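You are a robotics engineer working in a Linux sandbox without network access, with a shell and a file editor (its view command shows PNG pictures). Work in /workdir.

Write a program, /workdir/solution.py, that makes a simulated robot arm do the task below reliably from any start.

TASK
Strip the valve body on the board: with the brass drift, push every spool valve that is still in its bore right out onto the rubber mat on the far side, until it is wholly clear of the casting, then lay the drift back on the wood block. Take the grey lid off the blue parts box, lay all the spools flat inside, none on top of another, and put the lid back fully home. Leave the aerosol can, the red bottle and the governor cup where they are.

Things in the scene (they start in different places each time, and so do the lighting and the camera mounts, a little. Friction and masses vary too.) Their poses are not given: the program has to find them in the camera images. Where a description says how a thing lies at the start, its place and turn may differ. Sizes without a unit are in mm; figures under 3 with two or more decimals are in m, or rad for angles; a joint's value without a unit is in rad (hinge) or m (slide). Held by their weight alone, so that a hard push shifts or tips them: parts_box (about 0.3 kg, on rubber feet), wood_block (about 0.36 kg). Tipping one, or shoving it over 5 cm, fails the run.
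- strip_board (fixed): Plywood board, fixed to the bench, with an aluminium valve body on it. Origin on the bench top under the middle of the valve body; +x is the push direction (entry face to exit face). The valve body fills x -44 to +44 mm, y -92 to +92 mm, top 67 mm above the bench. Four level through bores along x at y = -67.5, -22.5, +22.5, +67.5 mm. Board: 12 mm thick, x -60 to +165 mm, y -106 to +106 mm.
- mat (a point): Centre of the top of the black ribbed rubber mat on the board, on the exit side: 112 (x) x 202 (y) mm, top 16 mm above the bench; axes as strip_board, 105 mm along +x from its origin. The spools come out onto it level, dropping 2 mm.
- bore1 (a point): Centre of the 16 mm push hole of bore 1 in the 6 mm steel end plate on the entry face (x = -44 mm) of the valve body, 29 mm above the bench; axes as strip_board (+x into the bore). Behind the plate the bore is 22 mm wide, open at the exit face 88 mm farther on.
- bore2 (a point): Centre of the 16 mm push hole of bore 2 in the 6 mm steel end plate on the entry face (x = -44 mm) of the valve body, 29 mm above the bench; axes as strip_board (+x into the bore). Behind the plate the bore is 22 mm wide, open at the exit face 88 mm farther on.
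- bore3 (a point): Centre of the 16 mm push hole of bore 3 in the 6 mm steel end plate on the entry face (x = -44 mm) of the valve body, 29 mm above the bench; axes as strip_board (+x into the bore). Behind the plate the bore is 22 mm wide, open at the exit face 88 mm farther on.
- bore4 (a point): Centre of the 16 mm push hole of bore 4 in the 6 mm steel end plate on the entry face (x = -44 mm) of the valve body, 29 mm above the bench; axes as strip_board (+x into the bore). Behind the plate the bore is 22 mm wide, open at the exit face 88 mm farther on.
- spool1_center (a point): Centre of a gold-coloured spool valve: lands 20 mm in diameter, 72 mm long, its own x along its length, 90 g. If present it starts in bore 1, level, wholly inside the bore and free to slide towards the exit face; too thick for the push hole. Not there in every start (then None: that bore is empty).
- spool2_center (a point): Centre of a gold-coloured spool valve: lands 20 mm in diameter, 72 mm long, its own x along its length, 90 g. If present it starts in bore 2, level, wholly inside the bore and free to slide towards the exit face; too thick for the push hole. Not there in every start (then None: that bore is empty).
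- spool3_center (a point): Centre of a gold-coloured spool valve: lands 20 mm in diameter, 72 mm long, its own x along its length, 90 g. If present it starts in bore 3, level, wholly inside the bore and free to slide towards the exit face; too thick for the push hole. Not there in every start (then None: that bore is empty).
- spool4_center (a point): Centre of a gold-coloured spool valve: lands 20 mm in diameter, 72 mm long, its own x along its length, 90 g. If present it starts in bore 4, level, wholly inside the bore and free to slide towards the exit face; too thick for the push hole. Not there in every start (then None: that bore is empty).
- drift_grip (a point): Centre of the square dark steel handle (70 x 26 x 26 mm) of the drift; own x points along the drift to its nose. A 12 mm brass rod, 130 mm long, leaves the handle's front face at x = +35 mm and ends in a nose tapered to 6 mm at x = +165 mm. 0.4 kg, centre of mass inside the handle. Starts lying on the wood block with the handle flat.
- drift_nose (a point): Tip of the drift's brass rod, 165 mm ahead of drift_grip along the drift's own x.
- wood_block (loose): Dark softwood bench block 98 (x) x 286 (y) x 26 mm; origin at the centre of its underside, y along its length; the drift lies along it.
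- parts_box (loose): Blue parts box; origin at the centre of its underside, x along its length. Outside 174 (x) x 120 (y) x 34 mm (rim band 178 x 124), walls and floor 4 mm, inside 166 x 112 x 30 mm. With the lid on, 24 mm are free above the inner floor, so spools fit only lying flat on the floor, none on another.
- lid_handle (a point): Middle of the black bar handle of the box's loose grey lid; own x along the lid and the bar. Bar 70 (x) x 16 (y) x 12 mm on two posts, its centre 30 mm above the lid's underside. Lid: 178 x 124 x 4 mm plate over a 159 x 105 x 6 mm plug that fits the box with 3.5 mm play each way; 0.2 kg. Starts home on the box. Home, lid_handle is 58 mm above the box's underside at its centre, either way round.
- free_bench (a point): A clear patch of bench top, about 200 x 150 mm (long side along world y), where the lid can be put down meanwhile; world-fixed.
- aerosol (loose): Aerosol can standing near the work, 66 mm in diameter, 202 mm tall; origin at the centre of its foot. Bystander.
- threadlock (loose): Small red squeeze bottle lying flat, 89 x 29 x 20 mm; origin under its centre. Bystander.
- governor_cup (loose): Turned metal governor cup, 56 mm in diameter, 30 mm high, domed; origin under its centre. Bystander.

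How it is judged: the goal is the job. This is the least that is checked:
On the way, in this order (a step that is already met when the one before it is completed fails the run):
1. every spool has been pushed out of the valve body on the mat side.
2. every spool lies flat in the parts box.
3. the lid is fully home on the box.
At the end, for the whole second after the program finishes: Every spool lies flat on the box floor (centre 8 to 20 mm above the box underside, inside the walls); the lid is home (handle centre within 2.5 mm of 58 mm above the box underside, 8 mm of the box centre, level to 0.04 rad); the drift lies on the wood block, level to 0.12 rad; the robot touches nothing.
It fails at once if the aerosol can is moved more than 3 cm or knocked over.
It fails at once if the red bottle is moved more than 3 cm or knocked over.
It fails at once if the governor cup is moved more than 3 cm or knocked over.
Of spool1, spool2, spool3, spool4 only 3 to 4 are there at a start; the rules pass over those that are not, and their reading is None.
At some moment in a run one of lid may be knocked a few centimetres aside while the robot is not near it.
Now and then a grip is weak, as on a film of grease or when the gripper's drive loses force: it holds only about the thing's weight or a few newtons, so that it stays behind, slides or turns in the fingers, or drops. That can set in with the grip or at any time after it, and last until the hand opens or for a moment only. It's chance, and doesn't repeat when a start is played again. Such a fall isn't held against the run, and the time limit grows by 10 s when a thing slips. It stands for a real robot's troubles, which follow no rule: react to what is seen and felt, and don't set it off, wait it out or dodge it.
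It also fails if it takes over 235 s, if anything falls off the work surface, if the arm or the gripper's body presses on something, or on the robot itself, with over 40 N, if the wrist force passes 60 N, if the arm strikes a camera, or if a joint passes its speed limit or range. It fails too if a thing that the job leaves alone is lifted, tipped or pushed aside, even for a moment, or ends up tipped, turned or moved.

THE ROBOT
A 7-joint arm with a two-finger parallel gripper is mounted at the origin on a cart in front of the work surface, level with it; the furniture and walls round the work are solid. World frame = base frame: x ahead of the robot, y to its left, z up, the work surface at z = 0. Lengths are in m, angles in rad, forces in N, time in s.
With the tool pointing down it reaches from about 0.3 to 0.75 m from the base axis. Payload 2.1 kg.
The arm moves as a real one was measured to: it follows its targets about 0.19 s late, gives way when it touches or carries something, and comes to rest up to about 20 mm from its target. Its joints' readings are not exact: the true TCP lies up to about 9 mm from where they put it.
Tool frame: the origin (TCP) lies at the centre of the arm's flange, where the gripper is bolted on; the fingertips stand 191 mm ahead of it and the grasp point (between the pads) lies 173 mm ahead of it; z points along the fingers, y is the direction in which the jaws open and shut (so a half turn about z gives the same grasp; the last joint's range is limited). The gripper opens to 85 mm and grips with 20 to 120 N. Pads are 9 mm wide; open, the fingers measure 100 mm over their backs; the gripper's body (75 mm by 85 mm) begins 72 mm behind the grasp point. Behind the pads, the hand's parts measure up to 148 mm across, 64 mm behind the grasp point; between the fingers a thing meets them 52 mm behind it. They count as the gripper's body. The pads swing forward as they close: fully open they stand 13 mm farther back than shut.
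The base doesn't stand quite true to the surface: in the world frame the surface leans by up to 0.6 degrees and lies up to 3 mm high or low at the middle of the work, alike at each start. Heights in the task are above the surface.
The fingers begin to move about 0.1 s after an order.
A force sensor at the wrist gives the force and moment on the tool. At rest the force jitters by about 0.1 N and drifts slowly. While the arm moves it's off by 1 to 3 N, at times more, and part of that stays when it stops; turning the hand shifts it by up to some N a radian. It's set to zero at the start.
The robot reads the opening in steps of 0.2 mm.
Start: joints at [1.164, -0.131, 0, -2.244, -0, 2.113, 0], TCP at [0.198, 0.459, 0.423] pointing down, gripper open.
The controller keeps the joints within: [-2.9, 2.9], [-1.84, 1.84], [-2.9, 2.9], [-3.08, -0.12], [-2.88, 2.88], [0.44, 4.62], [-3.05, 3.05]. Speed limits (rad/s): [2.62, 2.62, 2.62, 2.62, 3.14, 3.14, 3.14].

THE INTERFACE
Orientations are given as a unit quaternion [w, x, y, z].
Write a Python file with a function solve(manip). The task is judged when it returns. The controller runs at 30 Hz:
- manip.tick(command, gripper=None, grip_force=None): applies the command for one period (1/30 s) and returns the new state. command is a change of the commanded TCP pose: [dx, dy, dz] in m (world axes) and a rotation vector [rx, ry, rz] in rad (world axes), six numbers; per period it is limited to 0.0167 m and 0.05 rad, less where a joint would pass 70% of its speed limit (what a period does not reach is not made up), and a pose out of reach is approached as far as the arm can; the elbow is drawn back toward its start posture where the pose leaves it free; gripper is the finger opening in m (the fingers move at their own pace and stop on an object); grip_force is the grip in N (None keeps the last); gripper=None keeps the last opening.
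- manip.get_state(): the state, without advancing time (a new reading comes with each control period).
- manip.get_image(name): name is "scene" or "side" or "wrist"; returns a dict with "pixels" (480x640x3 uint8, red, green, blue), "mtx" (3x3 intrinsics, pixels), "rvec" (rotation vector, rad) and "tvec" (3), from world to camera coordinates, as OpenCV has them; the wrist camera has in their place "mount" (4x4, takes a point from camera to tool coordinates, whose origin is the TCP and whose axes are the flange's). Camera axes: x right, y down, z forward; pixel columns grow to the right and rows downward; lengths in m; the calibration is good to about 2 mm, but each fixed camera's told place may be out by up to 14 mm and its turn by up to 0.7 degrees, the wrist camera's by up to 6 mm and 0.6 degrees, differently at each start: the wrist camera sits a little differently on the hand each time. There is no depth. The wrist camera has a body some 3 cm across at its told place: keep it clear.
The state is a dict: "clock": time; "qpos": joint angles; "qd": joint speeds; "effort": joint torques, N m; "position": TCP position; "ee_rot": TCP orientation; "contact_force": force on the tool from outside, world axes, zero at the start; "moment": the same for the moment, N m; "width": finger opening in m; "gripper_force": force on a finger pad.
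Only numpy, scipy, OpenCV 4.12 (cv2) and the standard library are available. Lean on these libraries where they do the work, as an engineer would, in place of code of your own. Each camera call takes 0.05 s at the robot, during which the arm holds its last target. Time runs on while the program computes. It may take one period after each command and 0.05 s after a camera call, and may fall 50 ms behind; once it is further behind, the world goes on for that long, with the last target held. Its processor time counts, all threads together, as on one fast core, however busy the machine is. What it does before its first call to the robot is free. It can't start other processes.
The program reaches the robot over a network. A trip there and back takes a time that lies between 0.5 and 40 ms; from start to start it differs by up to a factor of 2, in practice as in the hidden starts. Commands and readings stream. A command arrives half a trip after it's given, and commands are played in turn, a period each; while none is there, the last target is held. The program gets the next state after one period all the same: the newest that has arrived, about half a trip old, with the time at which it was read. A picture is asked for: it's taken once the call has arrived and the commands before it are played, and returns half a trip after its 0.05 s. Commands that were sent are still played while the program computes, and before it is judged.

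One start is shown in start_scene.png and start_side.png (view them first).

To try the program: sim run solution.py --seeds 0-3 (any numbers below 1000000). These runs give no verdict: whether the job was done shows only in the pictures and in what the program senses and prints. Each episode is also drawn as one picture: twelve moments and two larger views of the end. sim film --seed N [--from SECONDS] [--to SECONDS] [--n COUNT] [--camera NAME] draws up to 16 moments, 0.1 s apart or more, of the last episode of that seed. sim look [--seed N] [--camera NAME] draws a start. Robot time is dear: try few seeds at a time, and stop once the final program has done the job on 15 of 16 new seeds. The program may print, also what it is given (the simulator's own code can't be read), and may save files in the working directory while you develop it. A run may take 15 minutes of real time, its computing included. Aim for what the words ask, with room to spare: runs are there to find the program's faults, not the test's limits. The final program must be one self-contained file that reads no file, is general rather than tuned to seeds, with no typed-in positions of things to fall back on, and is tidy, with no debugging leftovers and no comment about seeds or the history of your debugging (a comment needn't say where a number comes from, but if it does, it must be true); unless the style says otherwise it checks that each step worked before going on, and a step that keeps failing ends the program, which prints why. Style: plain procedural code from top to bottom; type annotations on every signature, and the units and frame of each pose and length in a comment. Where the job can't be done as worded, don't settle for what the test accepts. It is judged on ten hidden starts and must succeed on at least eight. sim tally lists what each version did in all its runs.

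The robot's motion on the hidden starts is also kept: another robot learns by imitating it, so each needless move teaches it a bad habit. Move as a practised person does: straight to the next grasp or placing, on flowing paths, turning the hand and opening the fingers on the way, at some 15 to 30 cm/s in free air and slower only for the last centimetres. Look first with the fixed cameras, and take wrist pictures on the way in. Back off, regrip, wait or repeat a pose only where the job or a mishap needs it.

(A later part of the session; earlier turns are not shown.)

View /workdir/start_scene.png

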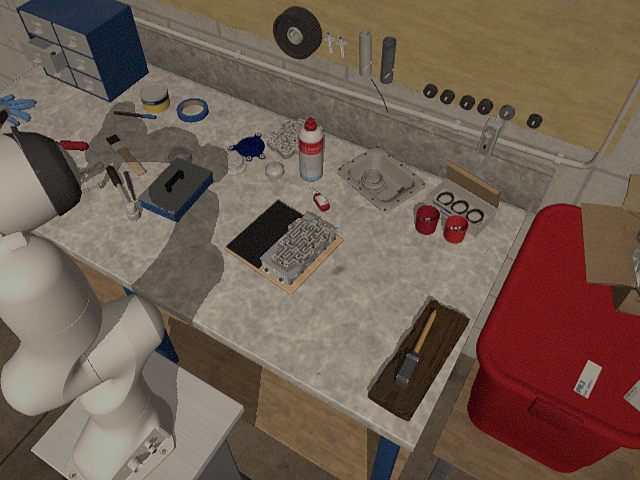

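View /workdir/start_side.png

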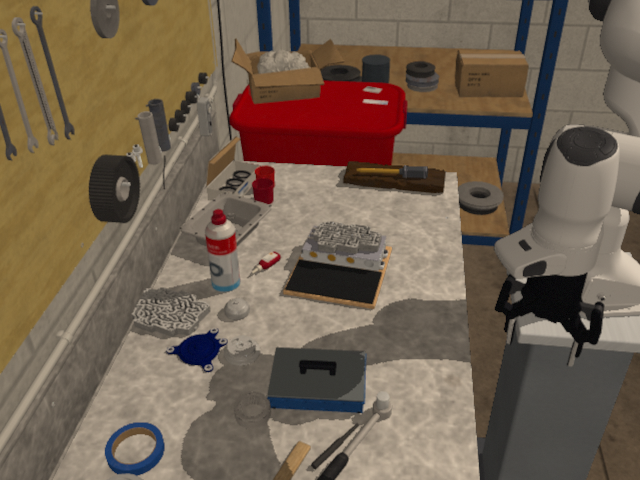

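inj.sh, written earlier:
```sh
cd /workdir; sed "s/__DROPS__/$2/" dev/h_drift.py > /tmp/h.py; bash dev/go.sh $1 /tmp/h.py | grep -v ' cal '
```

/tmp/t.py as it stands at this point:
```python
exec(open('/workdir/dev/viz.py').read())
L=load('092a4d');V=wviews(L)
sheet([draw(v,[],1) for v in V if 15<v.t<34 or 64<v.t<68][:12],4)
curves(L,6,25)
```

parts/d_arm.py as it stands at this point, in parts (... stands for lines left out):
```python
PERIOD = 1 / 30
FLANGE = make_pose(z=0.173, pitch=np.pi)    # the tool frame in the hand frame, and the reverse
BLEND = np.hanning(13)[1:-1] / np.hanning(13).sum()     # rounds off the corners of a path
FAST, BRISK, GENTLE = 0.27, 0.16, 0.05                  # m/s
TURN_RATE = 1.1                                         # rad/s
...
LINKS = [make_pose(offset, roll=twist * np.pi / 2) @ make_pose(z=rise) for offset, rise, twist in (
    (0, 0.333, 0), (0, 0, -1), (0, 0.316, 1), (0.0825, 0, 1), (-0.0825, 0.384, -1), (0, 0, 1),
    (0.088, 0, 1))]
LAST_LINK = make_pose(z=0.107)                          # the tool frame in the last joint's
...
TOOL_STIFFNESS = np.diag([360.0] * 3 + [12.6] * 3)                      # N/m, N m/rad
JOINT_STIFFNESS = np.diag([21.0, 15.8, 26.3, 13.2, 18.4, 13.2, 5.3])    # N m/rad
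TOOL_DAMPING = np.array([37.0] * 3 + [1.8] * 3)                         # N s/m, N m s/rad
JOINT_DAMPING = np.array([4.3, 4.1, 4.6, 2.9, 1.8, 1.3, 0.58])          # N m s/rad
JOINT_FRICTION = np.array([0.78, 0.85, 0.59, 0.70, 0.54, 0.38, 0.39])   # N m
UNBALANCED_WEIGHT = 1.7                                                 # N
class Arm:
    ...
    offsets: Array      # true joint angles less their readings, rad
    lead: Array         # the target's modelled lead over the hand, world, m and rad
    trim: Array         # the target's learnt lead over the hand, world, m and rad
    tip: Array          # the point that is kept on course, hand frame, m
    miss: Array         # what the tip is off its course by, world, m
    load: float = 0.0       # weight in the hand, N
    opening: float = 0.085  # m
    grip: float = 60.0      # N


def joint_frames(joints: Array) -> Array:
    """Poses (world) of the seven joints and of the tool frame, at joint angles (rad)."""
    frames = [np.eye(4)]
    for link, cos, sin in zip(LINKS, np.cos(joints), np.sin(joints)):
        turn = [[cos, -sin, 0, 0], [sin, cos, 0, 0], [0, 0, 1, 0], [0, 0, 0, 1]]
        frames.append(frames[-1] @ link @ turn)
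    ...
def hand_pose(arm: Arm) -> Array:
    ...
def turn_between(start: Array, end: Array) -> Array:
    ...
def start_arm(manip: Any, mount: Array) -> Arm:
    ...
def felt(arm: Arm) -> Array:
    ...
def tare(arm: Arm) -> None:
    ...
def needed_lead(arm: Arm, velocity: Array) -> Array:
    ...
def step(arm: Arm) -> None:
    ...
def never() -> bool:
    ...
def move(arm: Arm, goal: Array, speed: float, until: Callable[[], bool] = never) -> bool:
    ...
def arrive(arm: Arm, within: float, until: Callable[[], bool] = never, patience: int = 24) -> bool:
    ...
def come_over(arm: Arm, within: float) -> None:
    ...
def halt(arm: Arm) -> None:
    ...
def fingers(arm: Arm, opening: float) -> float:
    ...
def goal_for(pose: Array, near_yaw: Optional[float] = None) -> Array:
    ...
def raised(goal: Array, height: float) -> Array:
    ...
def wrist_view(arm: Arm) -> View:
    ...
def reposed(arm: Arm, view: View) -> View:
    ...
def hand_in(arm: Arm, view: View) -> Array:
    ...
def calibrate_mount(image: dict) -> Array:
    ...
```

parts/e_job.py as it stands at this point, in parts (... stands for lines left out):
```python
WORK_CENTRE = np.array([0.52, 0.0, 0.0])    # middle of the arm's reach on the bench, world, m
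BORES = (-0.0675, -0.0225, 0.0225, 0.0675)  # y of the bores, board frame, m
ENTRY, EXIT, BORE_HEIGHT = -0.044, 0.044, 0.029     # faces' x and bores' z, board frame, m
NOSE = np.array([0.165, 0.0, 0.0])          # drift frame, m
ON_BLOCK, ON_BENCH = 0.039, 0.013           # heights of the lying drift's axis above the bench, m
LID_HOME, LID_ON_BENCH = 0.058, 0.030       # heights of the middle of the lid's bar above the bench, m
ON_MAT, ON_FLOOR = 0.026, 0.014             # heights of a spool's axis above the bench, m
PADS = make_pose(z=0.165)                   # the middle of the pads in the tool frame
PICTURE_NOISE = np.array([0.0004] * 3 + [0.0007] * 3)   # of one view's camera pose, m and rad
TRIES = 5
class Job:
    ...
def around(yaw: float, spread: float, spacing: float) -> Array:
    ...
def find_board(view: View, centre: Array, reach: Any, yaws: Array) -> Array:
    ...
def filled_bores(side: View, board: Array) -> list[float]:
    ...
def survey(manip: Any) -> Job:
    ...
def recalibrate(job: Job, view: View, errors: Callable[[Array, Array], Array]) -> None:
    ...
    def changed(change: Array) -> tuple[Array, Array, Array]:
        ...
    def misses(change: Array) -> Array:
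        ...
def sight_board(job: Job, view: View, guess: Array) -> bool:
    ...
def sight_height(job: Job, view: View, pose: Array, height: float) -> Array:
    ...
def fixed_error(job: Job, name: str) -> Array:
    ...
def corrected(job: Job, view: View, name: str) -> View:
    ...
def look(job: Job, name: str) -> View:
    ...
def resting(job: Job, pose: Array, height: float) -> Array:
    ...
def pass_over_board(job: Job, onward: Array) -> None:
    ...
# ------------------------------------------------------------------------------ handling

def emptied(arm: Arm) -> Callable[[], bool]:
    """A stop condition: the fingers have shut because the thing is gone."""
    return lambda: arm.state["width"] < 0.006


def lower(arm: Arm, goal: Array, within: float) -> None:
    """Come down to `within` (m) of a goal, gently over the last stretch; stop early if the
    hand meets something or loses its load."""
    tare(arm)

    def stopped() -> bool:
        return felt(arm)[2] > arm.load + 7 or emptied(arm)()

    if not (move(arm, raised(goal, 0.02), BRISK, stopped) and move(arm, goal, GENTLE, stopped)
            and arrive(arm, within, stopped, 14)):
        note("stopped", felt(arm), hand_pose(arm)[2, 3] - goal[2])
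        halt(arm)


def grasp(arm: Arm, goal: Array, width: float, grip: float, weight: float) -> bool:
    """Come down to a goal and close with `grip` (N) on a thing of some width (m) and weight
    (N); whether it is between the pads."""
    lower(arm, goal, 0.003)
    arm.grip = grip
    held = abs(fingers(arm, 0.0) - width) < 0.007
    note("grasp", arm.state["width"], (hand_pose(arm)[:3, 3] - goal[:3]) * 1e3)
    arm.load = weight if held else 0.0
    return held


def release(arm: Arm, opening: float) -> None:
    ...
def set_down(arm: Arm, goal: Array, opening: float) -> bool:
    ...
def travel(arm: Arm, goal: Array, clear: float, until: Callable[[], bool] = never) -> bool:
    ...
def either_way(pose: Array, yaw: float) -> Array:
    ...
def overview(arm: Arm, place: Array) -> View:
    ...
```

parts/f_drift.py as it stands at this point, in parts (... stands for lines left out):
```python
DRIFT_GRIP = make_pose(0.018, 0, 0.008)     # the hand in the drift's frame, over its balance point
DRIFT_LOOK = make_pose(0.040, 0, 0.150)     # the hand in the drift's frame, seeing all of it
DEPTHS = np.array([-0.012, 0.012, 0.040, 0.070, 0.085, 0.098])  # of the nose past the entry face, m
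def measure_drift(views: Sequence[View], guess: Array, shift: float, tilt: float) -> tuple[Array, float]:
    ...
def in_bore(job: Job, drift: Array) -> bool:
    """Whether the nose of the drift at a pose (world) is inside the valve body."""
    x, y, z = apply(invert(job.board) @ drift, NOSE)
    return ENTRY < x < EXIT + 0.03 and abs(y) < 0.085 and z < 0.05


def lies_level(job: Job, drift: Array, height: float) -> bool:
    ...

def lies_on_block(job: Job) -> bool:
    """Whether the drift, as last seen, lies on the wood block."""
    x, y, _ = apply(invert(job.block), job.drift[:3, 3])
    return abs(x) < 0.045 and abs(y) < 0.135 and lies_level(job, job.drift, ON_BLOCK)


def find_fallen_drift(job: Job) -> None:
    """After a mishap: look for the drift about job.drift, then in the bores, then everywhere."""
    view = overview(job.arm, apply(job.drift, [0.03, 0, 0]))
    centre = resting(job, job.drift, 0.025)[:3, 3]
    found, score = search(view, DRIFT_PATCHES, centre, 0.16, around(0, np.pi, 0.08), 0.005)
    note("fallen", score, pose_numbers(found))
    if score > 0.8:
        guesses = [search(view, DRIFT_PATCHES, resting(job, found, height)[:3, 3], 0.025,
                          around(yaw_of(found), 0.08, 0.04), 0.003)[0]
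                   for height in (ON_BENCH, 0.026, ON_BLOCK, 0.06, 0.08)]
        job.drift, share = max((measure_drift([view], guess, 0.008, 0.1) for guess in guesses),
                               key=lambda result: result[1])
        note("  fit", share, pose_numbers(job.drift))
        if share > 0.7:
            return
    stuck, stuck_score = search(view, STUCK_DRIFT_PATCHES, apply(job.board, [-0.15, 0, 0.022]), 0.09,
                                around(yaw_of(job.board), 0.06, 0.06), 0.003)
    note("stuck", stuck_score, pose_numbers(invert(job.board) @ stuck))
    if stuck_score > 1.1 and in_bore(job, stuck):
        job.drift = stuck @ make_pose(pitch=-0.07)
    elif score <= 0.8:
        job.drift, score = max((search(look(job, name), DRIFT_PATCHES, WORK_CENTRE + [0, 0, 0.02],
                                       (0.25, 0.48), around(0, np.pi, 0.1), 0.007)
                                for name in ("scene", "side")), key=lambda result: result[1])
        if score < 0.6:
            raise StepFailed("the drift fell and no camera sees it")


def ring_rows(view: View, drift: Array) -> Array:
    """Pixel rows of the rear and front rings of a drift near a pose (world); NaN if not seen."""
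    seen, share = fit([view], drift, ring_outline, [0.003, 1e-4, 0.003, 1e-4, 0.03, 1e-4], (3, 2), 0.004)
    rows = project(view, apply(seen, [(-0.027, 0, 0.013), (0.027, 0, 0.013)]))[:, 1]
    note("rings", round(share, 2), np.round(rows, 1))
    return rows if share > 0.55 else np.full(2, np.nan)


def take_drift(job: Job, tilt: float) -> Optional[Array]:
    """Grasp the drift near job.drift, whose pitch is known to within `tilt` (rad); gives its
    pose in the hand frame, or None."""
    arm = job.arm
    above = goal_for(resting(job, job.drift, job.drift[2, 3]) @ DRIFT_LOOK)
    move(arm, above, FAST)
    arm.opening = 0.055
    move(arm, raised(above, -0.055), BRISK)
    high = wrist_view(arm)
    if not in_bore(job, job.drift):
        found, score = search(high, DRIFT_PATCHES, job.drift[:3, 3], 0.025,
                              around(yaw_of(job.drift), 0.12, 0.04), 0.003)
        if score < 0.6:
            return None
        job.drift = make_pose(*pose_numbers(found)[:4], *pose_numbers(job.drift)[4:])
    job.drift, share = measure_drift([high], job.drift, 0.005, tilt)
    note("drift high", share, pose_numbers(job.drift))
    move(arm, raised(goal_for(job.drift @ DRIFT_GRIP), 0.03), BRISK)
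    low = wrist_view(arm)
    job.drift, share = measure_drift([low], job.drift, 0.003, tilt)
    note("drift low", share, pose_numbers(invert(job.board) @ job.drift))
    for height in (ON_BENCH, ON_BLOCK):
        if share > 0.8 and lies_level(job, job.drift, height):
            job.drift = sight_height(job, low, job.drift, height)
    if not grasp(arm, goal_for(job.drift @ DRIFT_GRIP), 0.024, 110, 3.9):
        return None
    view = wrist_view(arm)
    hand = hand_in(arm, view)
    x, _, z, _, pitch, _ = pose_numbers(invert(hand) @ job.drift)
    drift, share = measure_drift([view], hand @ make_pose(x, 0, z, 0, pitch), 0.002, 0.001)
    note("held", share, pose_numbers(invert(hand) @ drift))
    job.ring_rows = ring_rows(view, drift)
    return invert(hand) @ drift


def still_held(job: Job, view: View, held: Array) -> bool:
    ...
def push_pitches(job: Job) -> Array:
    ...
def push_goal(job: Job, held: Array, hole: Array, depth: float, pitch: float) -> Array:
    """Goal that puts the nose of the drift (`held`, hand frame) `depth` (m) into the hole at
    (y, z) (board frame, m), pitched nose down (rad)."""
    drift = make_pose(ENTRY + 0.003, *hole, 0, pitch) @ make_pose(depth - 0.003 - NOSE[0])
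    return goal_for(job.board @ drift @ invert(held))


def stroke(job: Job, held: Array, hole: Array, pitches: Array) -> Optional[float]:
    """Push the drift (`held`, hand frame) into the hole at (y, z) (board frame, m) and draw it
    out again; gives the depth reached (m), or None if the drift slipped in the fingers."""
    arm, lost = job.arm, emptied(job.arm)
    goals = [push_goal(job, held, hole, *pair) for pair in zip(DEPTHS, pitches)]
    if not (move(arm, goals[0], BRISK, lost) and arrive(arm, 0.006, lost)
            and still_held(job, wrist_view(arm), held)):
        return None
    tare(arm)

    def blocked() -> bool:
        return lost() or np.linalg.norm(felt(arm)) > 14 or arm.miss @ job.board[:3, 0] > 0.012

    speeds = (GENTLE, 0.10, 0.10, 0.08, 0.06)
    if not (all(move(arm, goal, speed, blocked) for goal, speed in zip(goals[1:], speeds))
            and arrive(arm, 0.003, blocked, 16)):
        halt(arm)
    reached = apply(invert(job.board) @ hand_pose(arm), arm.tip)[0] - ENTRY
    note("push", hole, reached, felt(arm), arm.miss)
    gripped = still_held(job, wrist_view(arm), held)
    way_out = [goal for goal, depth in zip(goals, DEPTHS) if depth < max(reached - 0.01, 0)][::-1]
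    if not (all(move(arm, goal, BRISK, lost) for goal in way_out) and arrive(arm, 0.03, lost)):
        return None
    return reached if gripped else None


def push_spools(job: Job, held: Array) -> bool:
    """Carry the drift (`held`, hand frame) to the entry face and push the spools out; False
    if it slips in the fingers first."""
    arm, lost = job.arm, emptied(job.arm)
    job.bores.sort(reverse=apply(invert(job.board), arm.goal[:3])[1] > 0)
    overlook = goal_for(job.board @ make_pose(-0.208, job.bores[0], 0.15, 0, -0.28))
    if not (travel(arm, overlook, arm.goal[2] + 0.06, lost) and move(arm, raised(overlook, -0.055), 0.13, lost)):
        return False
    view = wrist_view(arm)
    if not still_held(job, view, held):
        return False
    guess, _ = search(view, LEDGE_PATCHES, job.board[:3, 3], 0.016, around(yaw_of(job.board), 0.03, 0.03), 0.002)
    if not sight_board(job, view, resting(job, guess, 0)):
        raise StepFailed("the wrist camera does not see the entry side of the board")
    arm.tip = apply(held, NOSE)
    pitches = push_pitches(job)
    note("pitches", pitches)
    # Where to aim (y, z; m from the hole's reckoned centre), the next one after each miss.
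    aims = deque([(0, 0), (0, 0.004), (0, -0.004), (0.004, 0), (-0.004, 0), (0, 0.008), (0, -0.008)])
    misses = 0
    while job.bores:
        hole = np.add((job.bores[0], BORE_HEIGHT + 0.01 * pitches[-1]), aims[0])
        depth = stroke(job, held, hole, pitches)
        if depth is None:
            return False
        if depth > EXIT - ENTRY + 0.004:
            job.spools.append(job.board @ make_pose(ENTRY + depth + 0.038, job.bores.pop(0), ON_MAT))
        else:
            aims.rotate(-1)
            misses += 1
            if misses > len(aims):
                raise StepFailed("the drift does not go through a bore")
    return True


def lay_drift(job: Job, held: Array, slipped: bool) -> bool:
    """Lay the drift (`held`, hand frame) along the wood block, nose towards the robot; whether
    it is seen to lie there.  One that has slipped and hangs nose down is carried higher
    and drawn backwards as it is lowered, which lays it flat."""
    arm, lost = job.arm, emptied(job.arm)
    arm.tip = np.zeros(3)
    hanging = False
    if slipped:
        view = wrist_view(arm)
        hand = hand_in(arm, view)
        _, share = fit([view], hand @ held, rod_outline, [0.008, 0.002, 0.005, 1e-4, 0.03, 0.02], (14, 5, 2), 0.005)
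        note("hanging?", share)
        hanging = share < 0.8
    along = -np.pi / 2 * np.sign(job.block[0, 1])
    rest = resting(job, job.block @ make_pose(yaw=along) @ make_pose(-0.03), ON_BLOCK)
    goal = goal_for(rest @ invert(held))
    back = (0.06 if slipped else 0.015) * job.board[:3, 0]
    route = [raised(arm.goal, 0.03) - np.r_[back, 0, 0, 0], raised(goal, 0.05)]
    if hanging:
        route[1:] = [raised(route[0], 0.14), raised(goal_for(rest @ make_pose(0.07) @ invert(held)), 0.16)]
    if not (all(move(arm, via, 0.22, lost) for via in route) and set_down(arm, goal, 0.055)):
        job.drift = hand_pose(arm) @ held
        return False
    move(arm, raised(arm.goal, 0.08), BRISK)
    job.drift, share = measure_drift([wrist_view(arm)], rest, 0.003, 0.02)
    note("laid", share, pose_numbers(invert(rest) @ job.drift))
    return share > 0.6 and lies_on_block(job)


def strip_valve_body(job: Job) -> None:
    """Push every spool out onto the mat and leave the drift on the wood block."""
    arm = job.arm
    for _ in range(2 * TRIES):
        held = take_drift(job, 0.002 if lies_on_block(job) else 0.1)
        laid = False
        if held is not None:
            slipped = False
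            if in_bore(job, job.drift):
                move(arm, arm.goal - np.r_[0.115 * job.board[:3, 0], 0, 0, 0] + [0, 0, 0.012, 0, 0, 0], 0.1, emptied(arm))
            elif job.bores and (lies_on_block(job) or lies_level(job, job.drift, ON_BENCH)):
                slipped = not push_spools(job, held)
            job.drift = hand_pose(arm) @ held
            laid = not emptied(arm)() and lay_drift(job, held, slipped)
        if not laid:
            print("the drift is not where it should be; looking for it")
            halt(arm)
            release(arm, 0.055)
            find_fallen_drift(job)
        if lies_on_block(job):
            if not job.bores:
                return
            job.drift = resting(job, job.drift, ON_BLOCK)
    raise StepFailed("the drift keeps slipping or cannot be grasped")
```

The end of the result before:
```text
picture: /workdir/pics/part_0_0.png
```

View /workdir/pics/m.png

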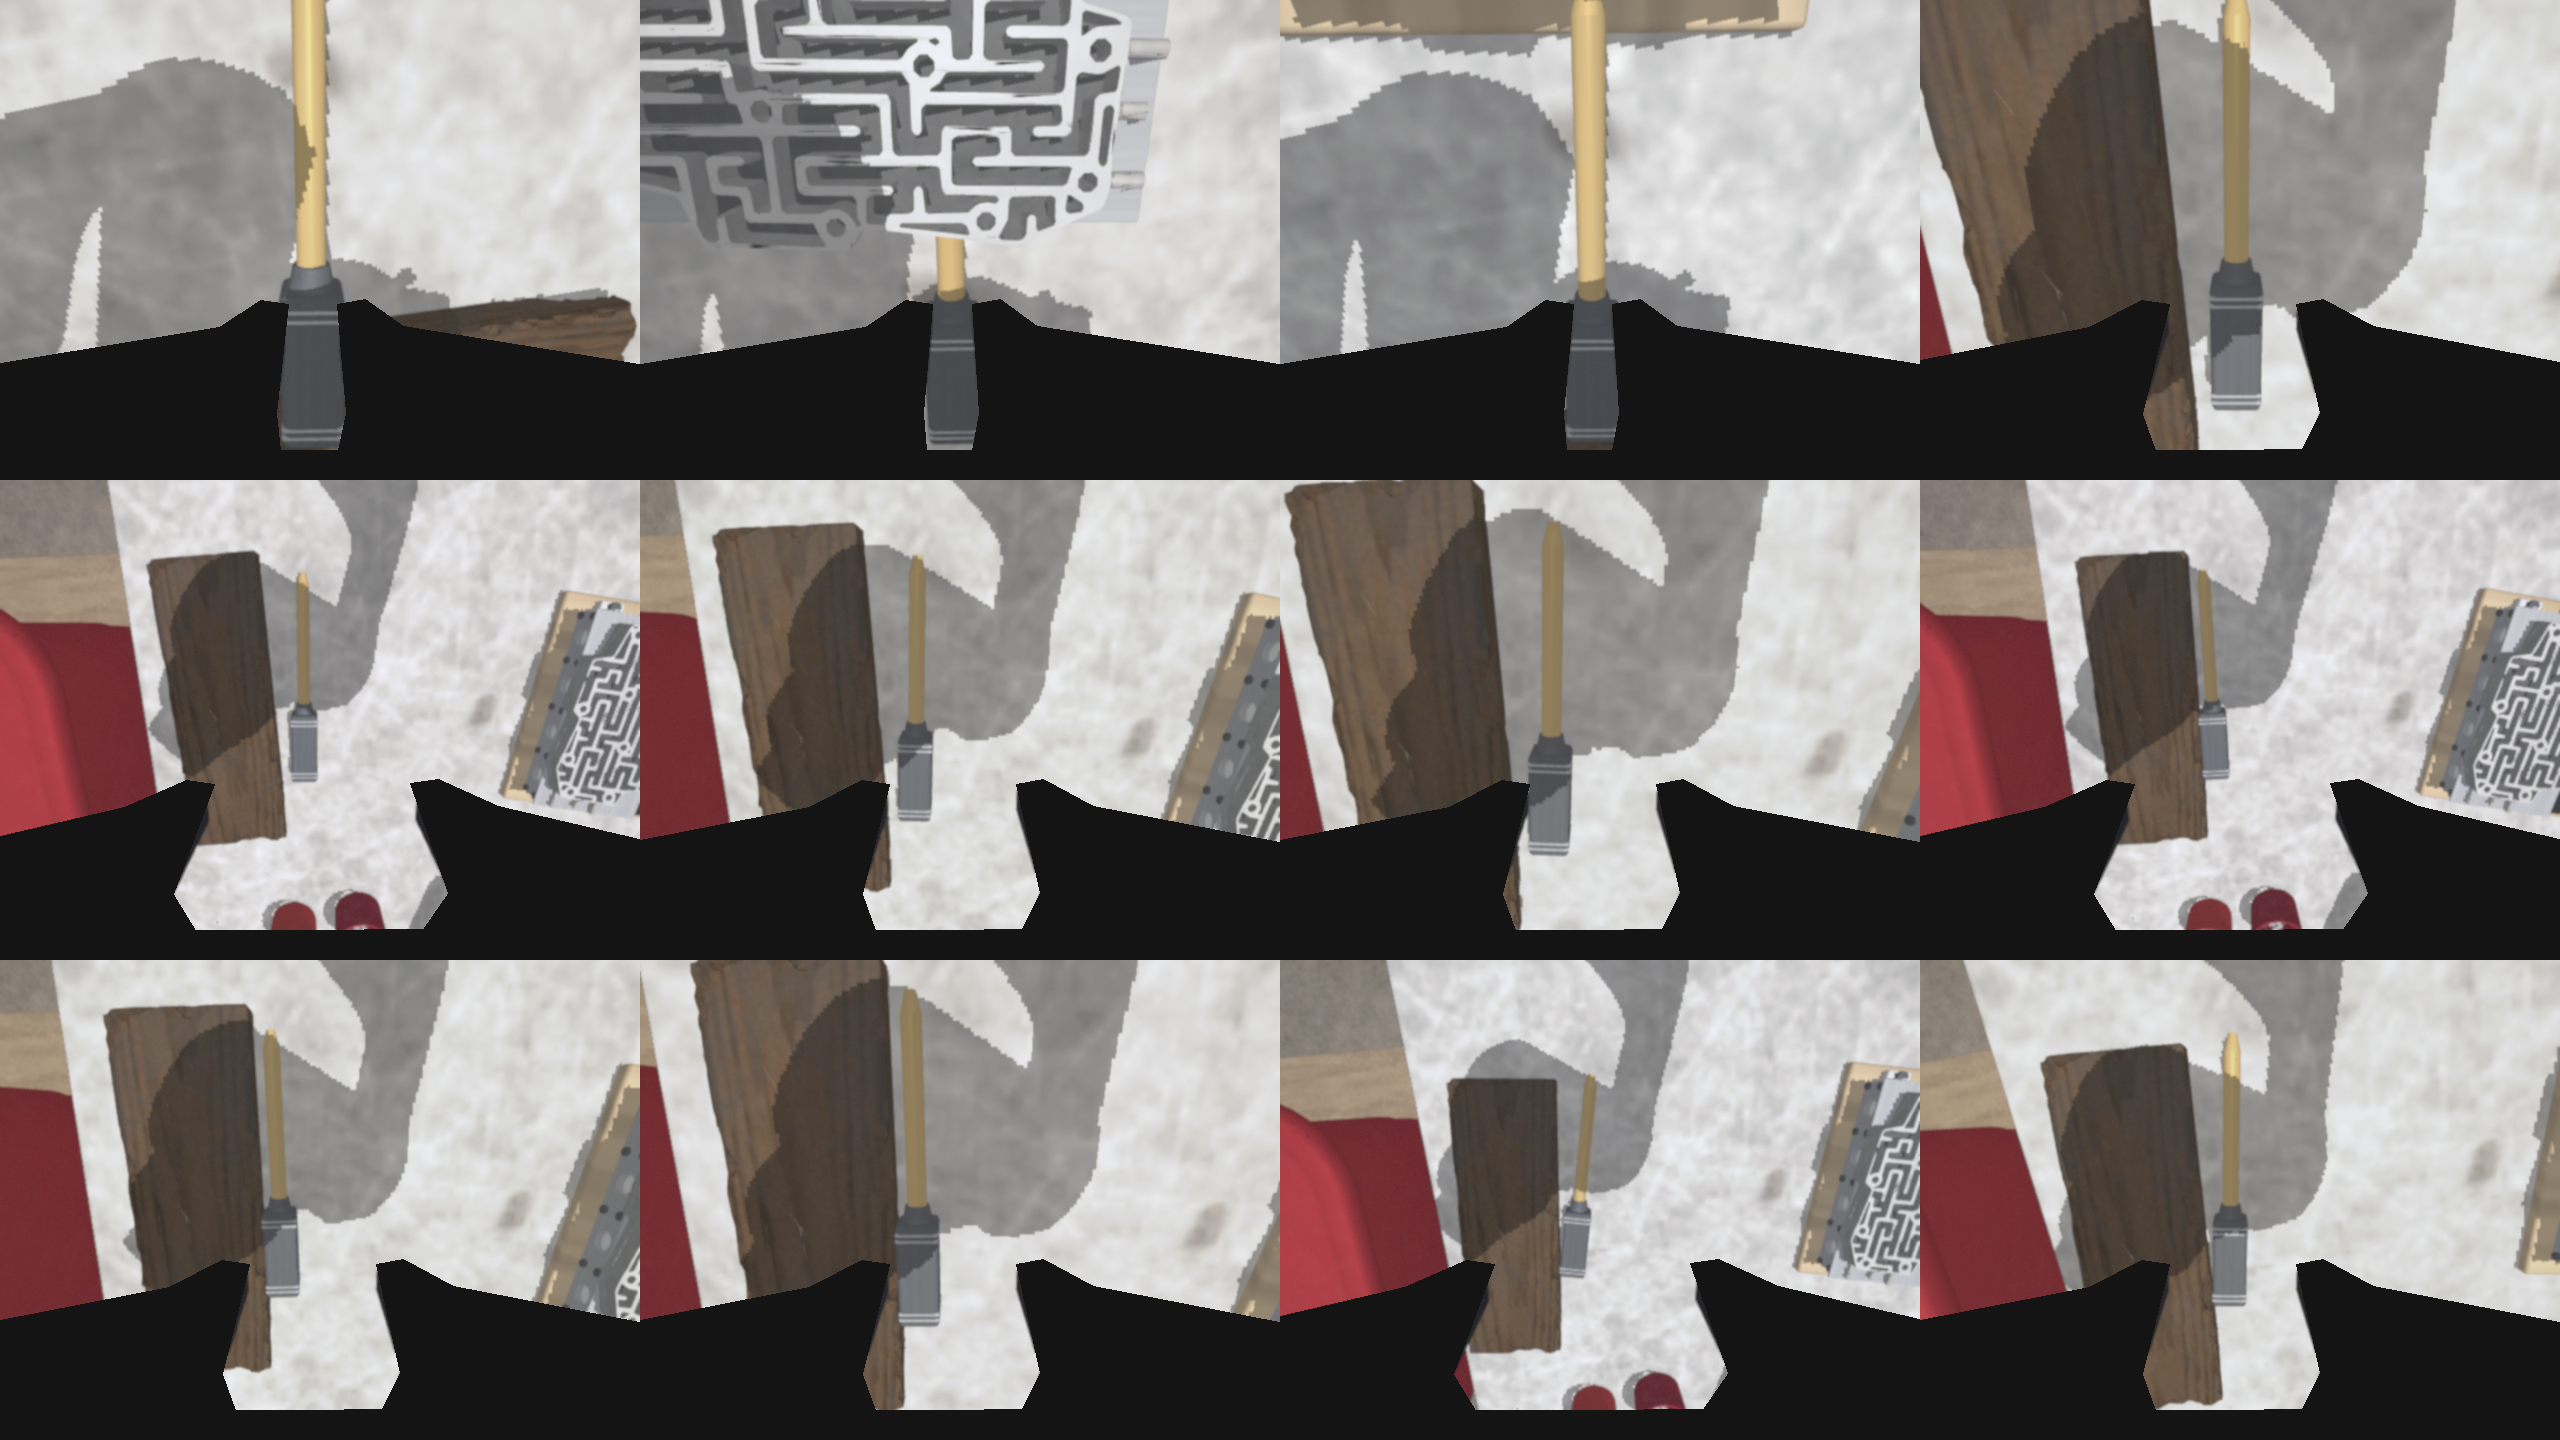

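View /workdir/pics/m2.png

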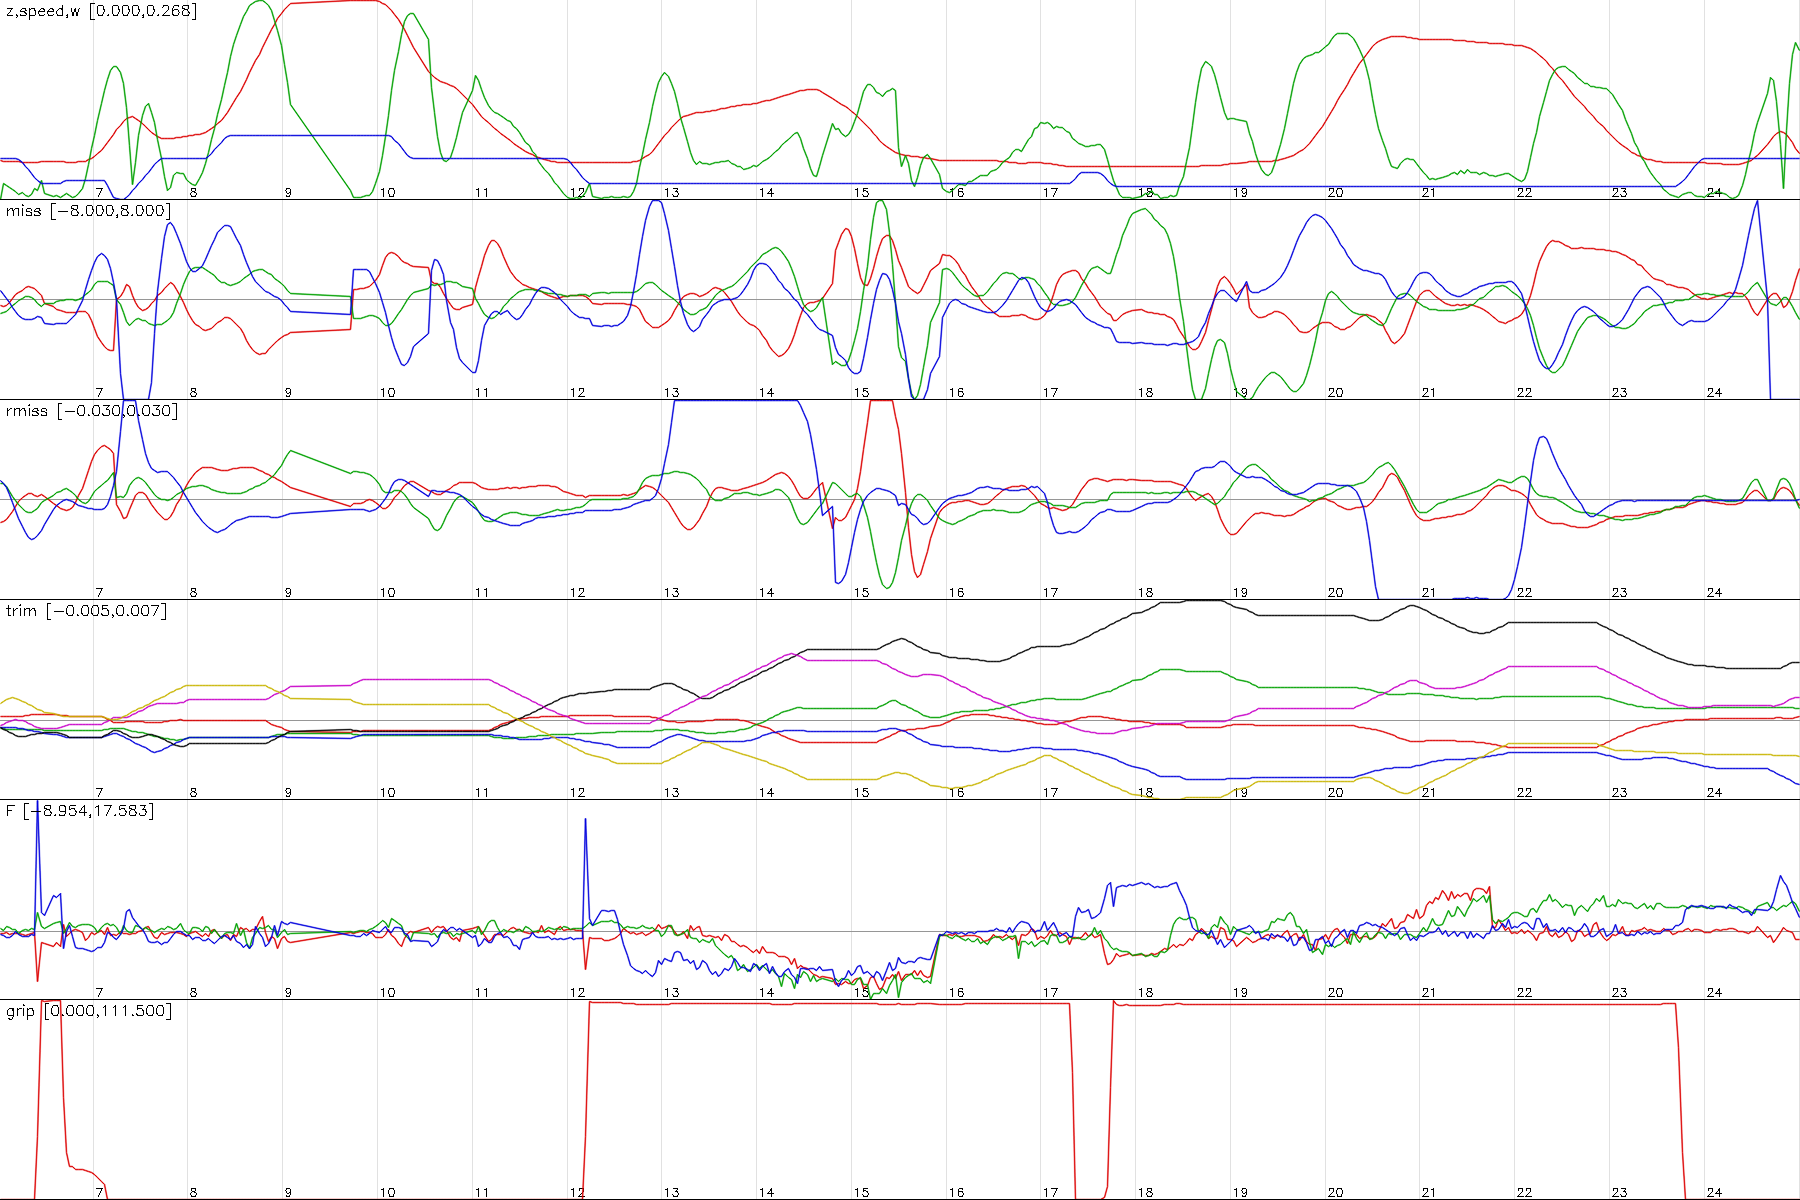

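```bash
cd /workdir; export OPENBLAS_NUM_THREADS=1; cat > /tmp/t.py <<'E'
exec(open('/workdir/dev/viz.py').read())
for h,t0,t1 in(('092a4d',6.3,7.4),('1915e0',6.4,10),('f6c592',39.7,41),('f6c592',6.2,28),('6fe5d1',6.5,24.5),('7b06c1',6.8,27),('6fe5d1',30,32.7),('6fe5d1',36.2,38.7)):
    L=load(h);T=[k[0] for k in L['ticks'] if t0<k[0]['clock']<t1];print(h);last=None
    for s in T:
        k=(round(s['width']*1e3,1),round(s['gripper_force']/4)*4)
        if k!=last:print(round(s['clock'],2),k,end='; ')
        last=k
    print()
E
python3 /tmp/t.py | sed 's/np.float64//g' | cut -c1-1200
```

```text
092a4d
6.32 (39.1, 0); 6.35 (34.1, 0); 6.38 (29.1, 0); 6.42 (24.5, 36); 6.45 (21.3, 112); 6.68 (23.7, 56); 6.72 (24.9, 28); 6.75 (25.2, 20); 6.82 (25.2, 16); 7.02 (25.2, 12); 7.08 (25.2, 8); 7.12 (24.9, 8); 7.15 (18.1, 0); 7.18 (10.0, 0); 7.22 (2.1, 0); 7.25 (0.2, 0); 7.28 (0.0, 0); 7.35 (1.4, 0); 7.38 (5.9, 0); 
1915e0
6.42 (53.6, 0); 6.46 (49.1, 0); 6.49 (44.1, 0); 6.53 (39.1, 0); 6.56 (34.1, 0); 6.59 (29.1, 4); 6.62 (24.5, 36); 6.66 (21.6, 112); 6.96 (22.8, 80); 6.99 (22.8, 76); 7.03 (23.0, 72); 7.12 (23.0, 68); 7.16 (21.1, 108); 7.19 (21.0, 116); 
f6c592
39.73 (34.6, 0); 39.77 (30.0, 0); 39.8 (25.1, 0); 39.83 (20.1, 4); 39.87 (16.8, 48); 39.9 (16.6, 48); 40.1 (18.7, 12); 40.13 (19.6, 4); 40.43 (19.5, 0); 40.47 (15.1, 0); 40.5 (7.1, 0); 40.53 (0.9, 0); 40.57 (0.2, 0); 40.6 (0.0, 0); 40.67 (1.4, 0); 40.7 (5.9, 0); 40.73 (10.9, 0); 40.77 (15.9, 0); 40.8 (20.8, 0); 40.83 (26.0, 0); 40.87 (27.8, 0); 40.9 (27.9, 0); 
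f6c592
6.22 (55.0, 0); 6.26 (53.6, 0); 6.29 (49.1, 0); 6.33 (44.1, 0); 6.36 (39.1, 0); 6.39 (34.1, 0); 6.42 (29.1, 0); 6.46 (24.5, 36); 6.49 (21.6, 112); 
6fe5d1
6.52 (55.0, 0); 6.58 (53.6, 0); 6.62 (49.1, 0); 6.65 (44.1, 0); 6.68 (39.1, 0); 6.72 (34.1, 0); 6.75 (29.1, 0); 6.78 (24.5, 36); 6.82 (21.4, 112); 6.94 (21.4, 108); 
7b06c1
6.81 (53.6, 0); 6.84 (49.1, 0); 6.88 (44.1, 0); 6.91 (39.1, 0); 6.94 (34.1, 0); 6.97 (29.1, 0); 7.01 (24.5, 36); 7.04 (21.4, 112); 7.54 (21.4, 108); 7.91 (21.4, 112); 8.18 (21.4, 108); 
6fe5d1
30.01 (24.2, 0); 30.04 (19.0, 0); 30.07 (14.5, 32); 30.11 (12.8, 72); 
6fe5d1
36.21 (35.9, 0); 36.24 (34.6, 0); 36.27 (30.0, 0); 36.31 (25.1, 0); 36.34 (20.1, 0); 36.38 (16.8, 48); 36.41 (16.6, 48);
```

```bash
cd /workdir; export OPENBLAS_NUM_THREADS=1; python3 - <<'E'
exec(open('dev/ed.py').read())
ed('d_arm.py',"    grip: float = 60.0      # N\n","    grip: float = 60.0      # N\n    gripped: float = 0.0    # opening at which the fingers last came to rest on a thing, m\n")
ed('e_job.py','def lower(','''def loosened(arm: Arm) -> Callable[[], bool]:
    """A stop condition: the fingers have moved because the grip gives way or the thing shifts."""
    return lambda: abs(arm.state["width"] - arm.gripped) > 0.0007


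def lower(''',
('    lower(arm, goal, 0.003)\n    arm.grip','    note("grasp"'),'''    lower(arm, goal, 0.003)
    if hand_pose(arm)[2, 3] > goal[2] + 0.012:
        return False
    arm.grip = grip
    arm.gripped = fingers(arm, 0.0)
    held = abs(arm.gripped - width) < 0.007
''')
ed('f_drift.py',
'return ENTRY < x <','return ENTRY - 0.004 < x <',
('def find_fallen_drift','def ring_rows'),'''def follow_block(job: Job, view: View) -> None:
    """Note where a view shows the wood block, if it has clearly been moved."""
    centre, yaw = job.block[:3, 3], yaw_of(job.block)
    found, score = search(view, BLOCK_PATCHES, centre, 0.05, around(yaw, 0.2, 0.05), 0.005)
    note("block", score, search(view, BLOCK_PATCHES, centre, 0.005, [yaw], 0.005)[1], pose_numbers(invert(job.block) @ found))
    if score > search(view, BLOCK_PATCHES, centre, 0.005, [yaw], 0.005)[1] + 0.08:
        job.block = resting(job, found, 0)


def lying_drifts(job: Job, view: View) -> list[tuple[Array, float]]:
    """Fits (pose in the world, share matched) of a drift lying about job.drift, at several heights."""
    centre = resting(job, job.drift, 0.025)[:3, 3]
    found, score = search(view, DRIFT_PATCHES, centre, 0.16, around(0, np.pi, 0.08), 0.005)
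    note("fallen", score, pose_numbers(found))
    guesses = [search(view, DRIFT_PATCHES, resting(job, found, height)[:3, 3], 0.025,
                      around(yaw_of(found), 0.08, 0.04), 0.002)[0]
               for height in (ON_BENCH, 0.026, ON_BLOCK, 0.06) if score > 0.5]
    return [measure_drift([view], guess, 0.008, 0.1) for guess in guesses]


def stuck_drifts(job: Job, view: View) -> list[tuple[Array, float]]:
    """Fits (pose in the world, share matched) of a drift left in a bore, at several pitches."""
    yaws = around(yaw_of(job.board), 0.06, 0.03)
    handle, score = search(view, STUCK_DRIFT_PATCHES, apply(job.board, [-0.15, 0, 0.022]), 0.09, yaws, 0.003)
    note("stuck", score, pose_numbers(invert(job.board) @ handle))
    if score < 0.8 or not in_bore(job, handle):
        return []
    overhang = ENTRY - (invert(job.board) @ handle)[0, 3]
    fits = []
    for pitch in (-0.09, -0.03, 0.03, 0.09):
        centre = resting(job, handle, BORE_HEIGHT - 0.002 + pitch * overhang)[:3, 3]
        guess, _ = search(view, STUCK_DRIFT_PATCHES, centre, 0.012, yaws, 0.0015)
        fits.append(measure_drift([view], guess @ make_pose(pitch=pitch), 0.002, 0.01))
    return fits


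def find_fallen_drift(job: Job) -> None:
    """After a mishap: look for the drift from above job.drift, then wherever the fixed cameras
    show one."""
    for name in ("scene", "side", None):
        view = overview(job.arm, apply(job.drift, [0.03, 0, 0]))
        follow_block(job, view)
        view = blanked(view, cuboid(job.board @ make_pose(z=0.04), (0.044, 0.092, 0.027)))
        fits = stuck_drifts(job, view) + lying_drifts(job, view)
        for f in fits: note("  fit", f[1], pose_numbers(invert(job.board) @ f[0]))
        drift, share = max(fits, key=lambda pair: pair[1], default=(job.drift, 0.0))
        if share > 0.55:
            job.drift = drift
            return
        if name:
            found, score = search(look(job, name), DRIFT_PATCHES, WORK_CENTRE + [0, 0, 0.02],
                                  (0.25, 0.48), around(0, np.pi, 0.1), 0.007)
            job.drift = found if score > 0.6 else job.drift
    raise StepFailed("the drift fell and no camera sees it")


''',
'''def take_drift(job: Job, tilt: float) -> Optional[Array]:
    """Grasp the drift near job.drift, whose pitch is known to within `tilt` (rad); gives its
    pose in the hand frame, or None."""
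    arm = job.arm
''','''def take_drift(job: Job) -> Optional[Array]:
    """Grasp the drift near job.drift; gives its pose in the hand frame, or None."""
    arm = job.arm
    tilt = 0.002 if lies_on_block(job) else 0.02
''',
'''    if not in_bore(job, job.drift):
        found''','''    if lies_on_block(job):
        found''',
'''    if not grasp(arm, goal_for(job.drift @ DRIFT_GRIP), 0.024''','''    if not lies_on_block(job):
        arm.opening = 0.035
        arrive(arm, 0.004)
    if not grasp(arm, goal_for(job.drift @ DRIFT_GRIP), 0.024''',
'def stroke(','''def draw_out(job: Job, held: Array, hole: Array, pitches: Array, depth: float) -> bool:
    """Draw the drift (`held`, hand frame) from `depth` (m) out of the hole at (y, z) (board
    frame, m); False if it slips in the fingers."""
    arm, lost = job.arm, loosened(job.arm)
    way_out = [push_goal(job, held, hole, *pair) for pair in zip(DEPTHS, pitches)
               if pair[0] < max(depth - 0.01, 0)]
    return all(move(arm, goal, BRISK, lost) for goal in way_out[::-1]) and arrive(arm, 0.03, lost)


def free_drift(job: Job, held: Array) -> bool:
    """Lift the handle of the drift (`held`, hand frame) that was left in a bore, and draw it
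    out; False if it slips in the fingers."""
    arm, pitches = job.arm, push_pitches(job)
    arm.tip = apply(held, NOSE)
    x, y, _ = apply(invert(job.board) @ hand_pose(arm), arm.tip)
    hole = np.array([min(BORES, key=lambda bore: abs(bore - y)), BORE_HEIGHT + 0.002])
    lifted = push_goal(job, held, hole, x - ENTRY, np.interp(x - ENTRY, DEPTHS, pitches))
    return move(arm, lifted, 0.03, loosened(arm)) and draw_out(job, held, hole, pitches, x - ENTRY)


def stroke(''',
'''    arm, lost = job.arm, emptied(job.arm)
    goals = [''','''    arm, lost = job.arm, loosened(job.arm)
    goals = [''',
('    gripped = still_held(','def push_spools'),'''    steady = not lost() and still_held(job, wrist_view(arm), held)
    return reached if steady and draw_out(job, held, hole, pitches, reached) else None


''',
'''    arm, lost = job.arm, emptied(job.arm)
    job.bores.sort''','''    arm, lost = job.arm, loosened(job.arm)
    job.bores.sort''',
('def lay_drift',None),'''def lay_drift(job: Job, held: Array) -> bool:
    """Lay the drift (`held`, hand frame) along the wood block, nose towards the robot; whether
    it is seen to lie there."""
    arm, lost = job.arm, emptied(job.arm)
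    arm.tip = np.zeros(3)
    along = -np.pi / 2 * np.sign(job.block[0, 1])
    rest = resting(job, job.block @ make_pose(yaw=along) @ make_pose(-0.03), ON_BLOCK)
    goal = goal_for(rest @ invert(held))
    clear = raised(arm.goal, max(goal[2] + 0.02 - arm.goal[2], 0.03)) - np.r_[0.015 * job.board[:3, 0], 0, 0, 0]
    if not (move(arm, clear, 0.22, lost) and move(arm, raised(goal, 0.05), 0.22, lost)
            and set_down(arm, goal, 0.055)):
        job.drift = hand_pose(arm) @ held
        return False
    move(arm, raised(arm.goal, 0.08), BRISK)
    job.drift, share = measure_drift([wrist_view(arm)], rest, 0.003, 0.01)
    note("laid", share, pose_numbers(invert(rest) @ job.drift))
    return share > 0.6 and lies_on_block(job)


def use_drift(job: Job, held: Array) -> bool:
    """Work with the drift just grasped (`held`, hand frame) and put it down; whether it is then
    known to lie at job.drift.  Only a drift that lay level is held truly enough for pushing."""
    arm, steady = job.arm, True
    picked = arm.goal
    if in_bore(job, job.drift):
        steady = free_drift(job, held)
    elif job.bores and (lies_on_block(job) or lies_level(job, job.drift, ON_BENCH)):
        steady = push_spools(job, held)
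    if not steady:
        print("the drift slipped")
        halt(arm)
        if np.linalg.norm(arm.goal - picked) < 0.03 and not in_bore(job, job.drift):
            move(arm, picked, BRISK)
            release(arm, 0.055)
            return True
        job.drift = hand_pose(arm) @ held
        if emptied(arm)() or in_bore(job, job.drift):
            return False
        move(arm, raised(arm.goal, 0.03), BRISK, emptied(arm))
    return lay_drift(job, held)


def strip_valve_body(job: Job) -> None:
    """Push every spool out onto the mat and leave the drift on the wood block."""
    for _ in range(2 * TRIES):
        held = take_drift(job)
        if held is None or not use_drift(job, held):
            print("looking for the drift")
            halt(job.arm)
            release(job.arm, min(job.arm.state["width"], 0.02) + 0.02)
            find_fallen_drift(job)
        if lies_on_block(job):
            if not job.bores:
                return
            job.drift = resting(job, job.drift, ON_BLOCK)
    raise StepFailed("the drift keeps slipping or cannot be grasped")
''')
ed('f_drift.py','release(job.arm, min(job.arm.state["width"], 0.02) + 0.02)','release(job.arm, 0.04)')
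E
bash dev/inj.sh 0 '{(3.9,1):4.9,(3.9,3):1.9,(2.0,1):1.2,(0.9,1):0.75,(2.0,3):1.3}' | grep -v rings
```

```text
seed 0: ran (56.07 s, 1.88 s of it while the program computed)
  peaks (forces smoothed over 0.04 s; joint_speed as a share of its limit): {'wrist_N': 31.39, 'joint_speed': 0.38}
  printed:
    0 bores [-0.04  0.78  0.84  0.93]
    3.6 sight 0.97 [ -3.668  -16.4823   3.4859  37.2199   0.3991  -7.7097]
    3.8 sight 1.0 [-0.1292  3.3417  0.1447  5.2009  0.1579 -0.9593]
    4.6 drift high 0.8898305084745762 [ 0.5894 -0.3378  0.0402  2.9918  0.0035 -0.002 ]
    5.2 drift low 0.8135593220338984 [-0.268  -0.0807  0.0395  1.6143 -0.0001 -0.0001]
    6.5 grasp 0.021291 [0.483  0.3658 1.9427]
    6.5 held 0.8979591836734694 [-0.0181 -0.0001 -0.0103  0.0005 -0.0001  0.    ]
    8.9 sight 0.92 [-3.5362  5.0369 -4.6562 -2.3018 -0.5736 -0.5032]
    8.9 pitches [0.0795 0.0795 0.0795 0.025  0.025  0.025 ]
    11.6 push [-0.0225  0.0293] 0.06203645967128078 [-0.0775 -1.1189 -1.1652] [ 0.0026 -0.0001 -0.0004]
    the drift slipped
    looking for the drift
    13.3 block 0.7788198590278625 0.6543664932250977 [ 0.0153 -0.0095 -0.0001  0.      0.0014  0.004 ]
    13.3 stuck 1.5580646991729736 [-0.1402 -0.0195  0.022   0.      0.0028  0.0008]
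    13.3 fallen 0.8330495357513428 [ 0.5476 -0.2309  0.0246  1.4184  0.      0.    ]
    13.3   fit 0.8 [-0.1397 -0.0201  0.0166 -0.0024 -0.0888  0.0011]
    13.3   fit 0.5375 [-0.1395 -0.0195  0.0238 -0.011  -0.0266  0.0002]
    13.3   fit 0.6875 [-0.1393 -0.0208  0.0298  0.0043  0.0338  0.001 ]
    13.3   fit 0.725 [-0.1392 -0.0202  0.0345  0.0001  0.0914  0.0009]
    13.3   fit 0.2159090909090909 [-0.1616 -0.021   0.0105  0.0074  0.0351  0.001 ]
    13.3   fit 0.2441860465116279 [-0.155  -0.0207  0.0212  0.004   0.0632  0.001 ]
    13.3   fit 0.18604651162790697 [-0.1529 -0.0205  0.0322  0.0025  0.0841  0.0012]
    13.3   fit 0.19318181818181818 [-0.1564 -0.0199  0.0554 -0.0041  0.0692  0.0007]
    14.9 drift high 0.6440677966101694 [ 0.5524 -0.1955  0.0144  1.3853 -0.0937 -0.0002]
    15.4 drift low 0.6101694915254238 [-0.1425 -0.0207  0.0146  0.0057 -0.0947  0.0003]
    17.0 grasp 0.022046000000000003 [0.0134 0.4578 0.4092]
    17.0 held 0.6989247311827957 [-0.0193  0.0009 -0.0075 -0.0172 -0.0021  0.    ]
    21.3 down [-0.8547 -0.5518  1.4499] [ 0.6642  4.1119 -0.0059]
    22.2 laid 0.9591836734693877 [ 0.0028  0.0003  0.0021  0.006  -0.0079 -0.    ]
    22.9 drift high 0.9067796610169492 [ 0.5786 -0.3269  0.0393  3.12    0.0012 -0.0026]
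    23.4 drift low 0.8305084745762712 [-0.2658 -0.0711  0.0405  1.7365 -0.0002 -0.    ]
    24.7 grasp 0.021442000000000003 [-0.1454 -0.6363  1.8402]
    24.7 held 0.8673469387755102 [-0.0183  0.0005 -0.0096 -0.0097  0.0009 -0.    ]
    the drift slipped
    27.0 drift high 0.8050847457627118 [ 0.5709 -0.33    0.0378  3.0953  0.0013 -0.0009]
    27.5 drift low 0.9152542372881356 [-0.269  -0.0649  0.0391  1.7102 -0.      0.0001]
    28.8 grasp 0.021593 [-0.3225 -0.3232  1.0591]
    28.8 held 0.8469387755102041 [-0.0187  0.0002 -0.0089  0.0036  0.0013  0.    ]
    31.3 sight 0.92 [-0.1584  0.3182 -0.6222  0.1892 -0.2648 -0.0721]
    31.3 pitches [0.0875 0.0875 0.0875 0.025  0.025  0.025 ]
    34.5 push [-0.0225  0.0293] 0.09581083386120749 [-0.4809 -1.5666  0.0217] [-0.0005  0.0013 -0.001 ]
    38.4 push [0.0225 0.0293] 0.09574972507420122 [ 0.8952 -0.0205  0.2399] [ 0.0001  0.0007 -0.0005]
    42.3 push [0.0675 0.0293] 0.09575683821483157 [ 1.3835 -0.4477  0.1604] [ 0.0009  0.0004 -0.0006]
    46.2 down [-0.5841 -0.1233  1.267 ] [ 0.4477  3.5732 -0.5604]
    47.1 laid 0.9489795918367347 [ 0.001   0.0014  0.0012 -0.0096 -0.0081  0.    ]
    49.8 lid 0.47 0.81 [0.5103 0.2428 0.0646 0.1347 0.0229 0.044 ]
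    51.3 grasp 0.012382 [ 0.6526 -1.0498  1.1262]
    51.3 park 0.26542536319457866 [0.36   0.05   0.     1.5708 0.     0.    ]
    the lid slipped; looking for it
    54.2 lid 0.46 0.48 [ 0.4155  0.1306  0.0387  2.3465 -0.0428 -0.0109]
    54.2 lid 0.44 0.53 [ 0.4152  0.1308  0.0484  2.3456 -0.0058 -0.0038]
    54.2 lid 0.43 0.5 [ 0.4168  0.1296  0.0758  2.3427 -0.0282 -0.1119]
    54.2 lid 0.46 0.48 [ 0.4152  0.1308  0.0475  2.3467 -0.005  -0.0007]
    54.2 lid 0.44 0.51 [ 0.4152  0.1307  0.0483  2.346  -0.006  -0.0046]
    54.2 lid 0.43 0.46 [ 0.4147  0.1312  0.0591  2.3454  0.0405 -0.0309]
    stopped: the lid is not to be seen
    log 092a4d
seed 0 drawn, picture: /workdir/pics/film_20_0.png
1 run
```

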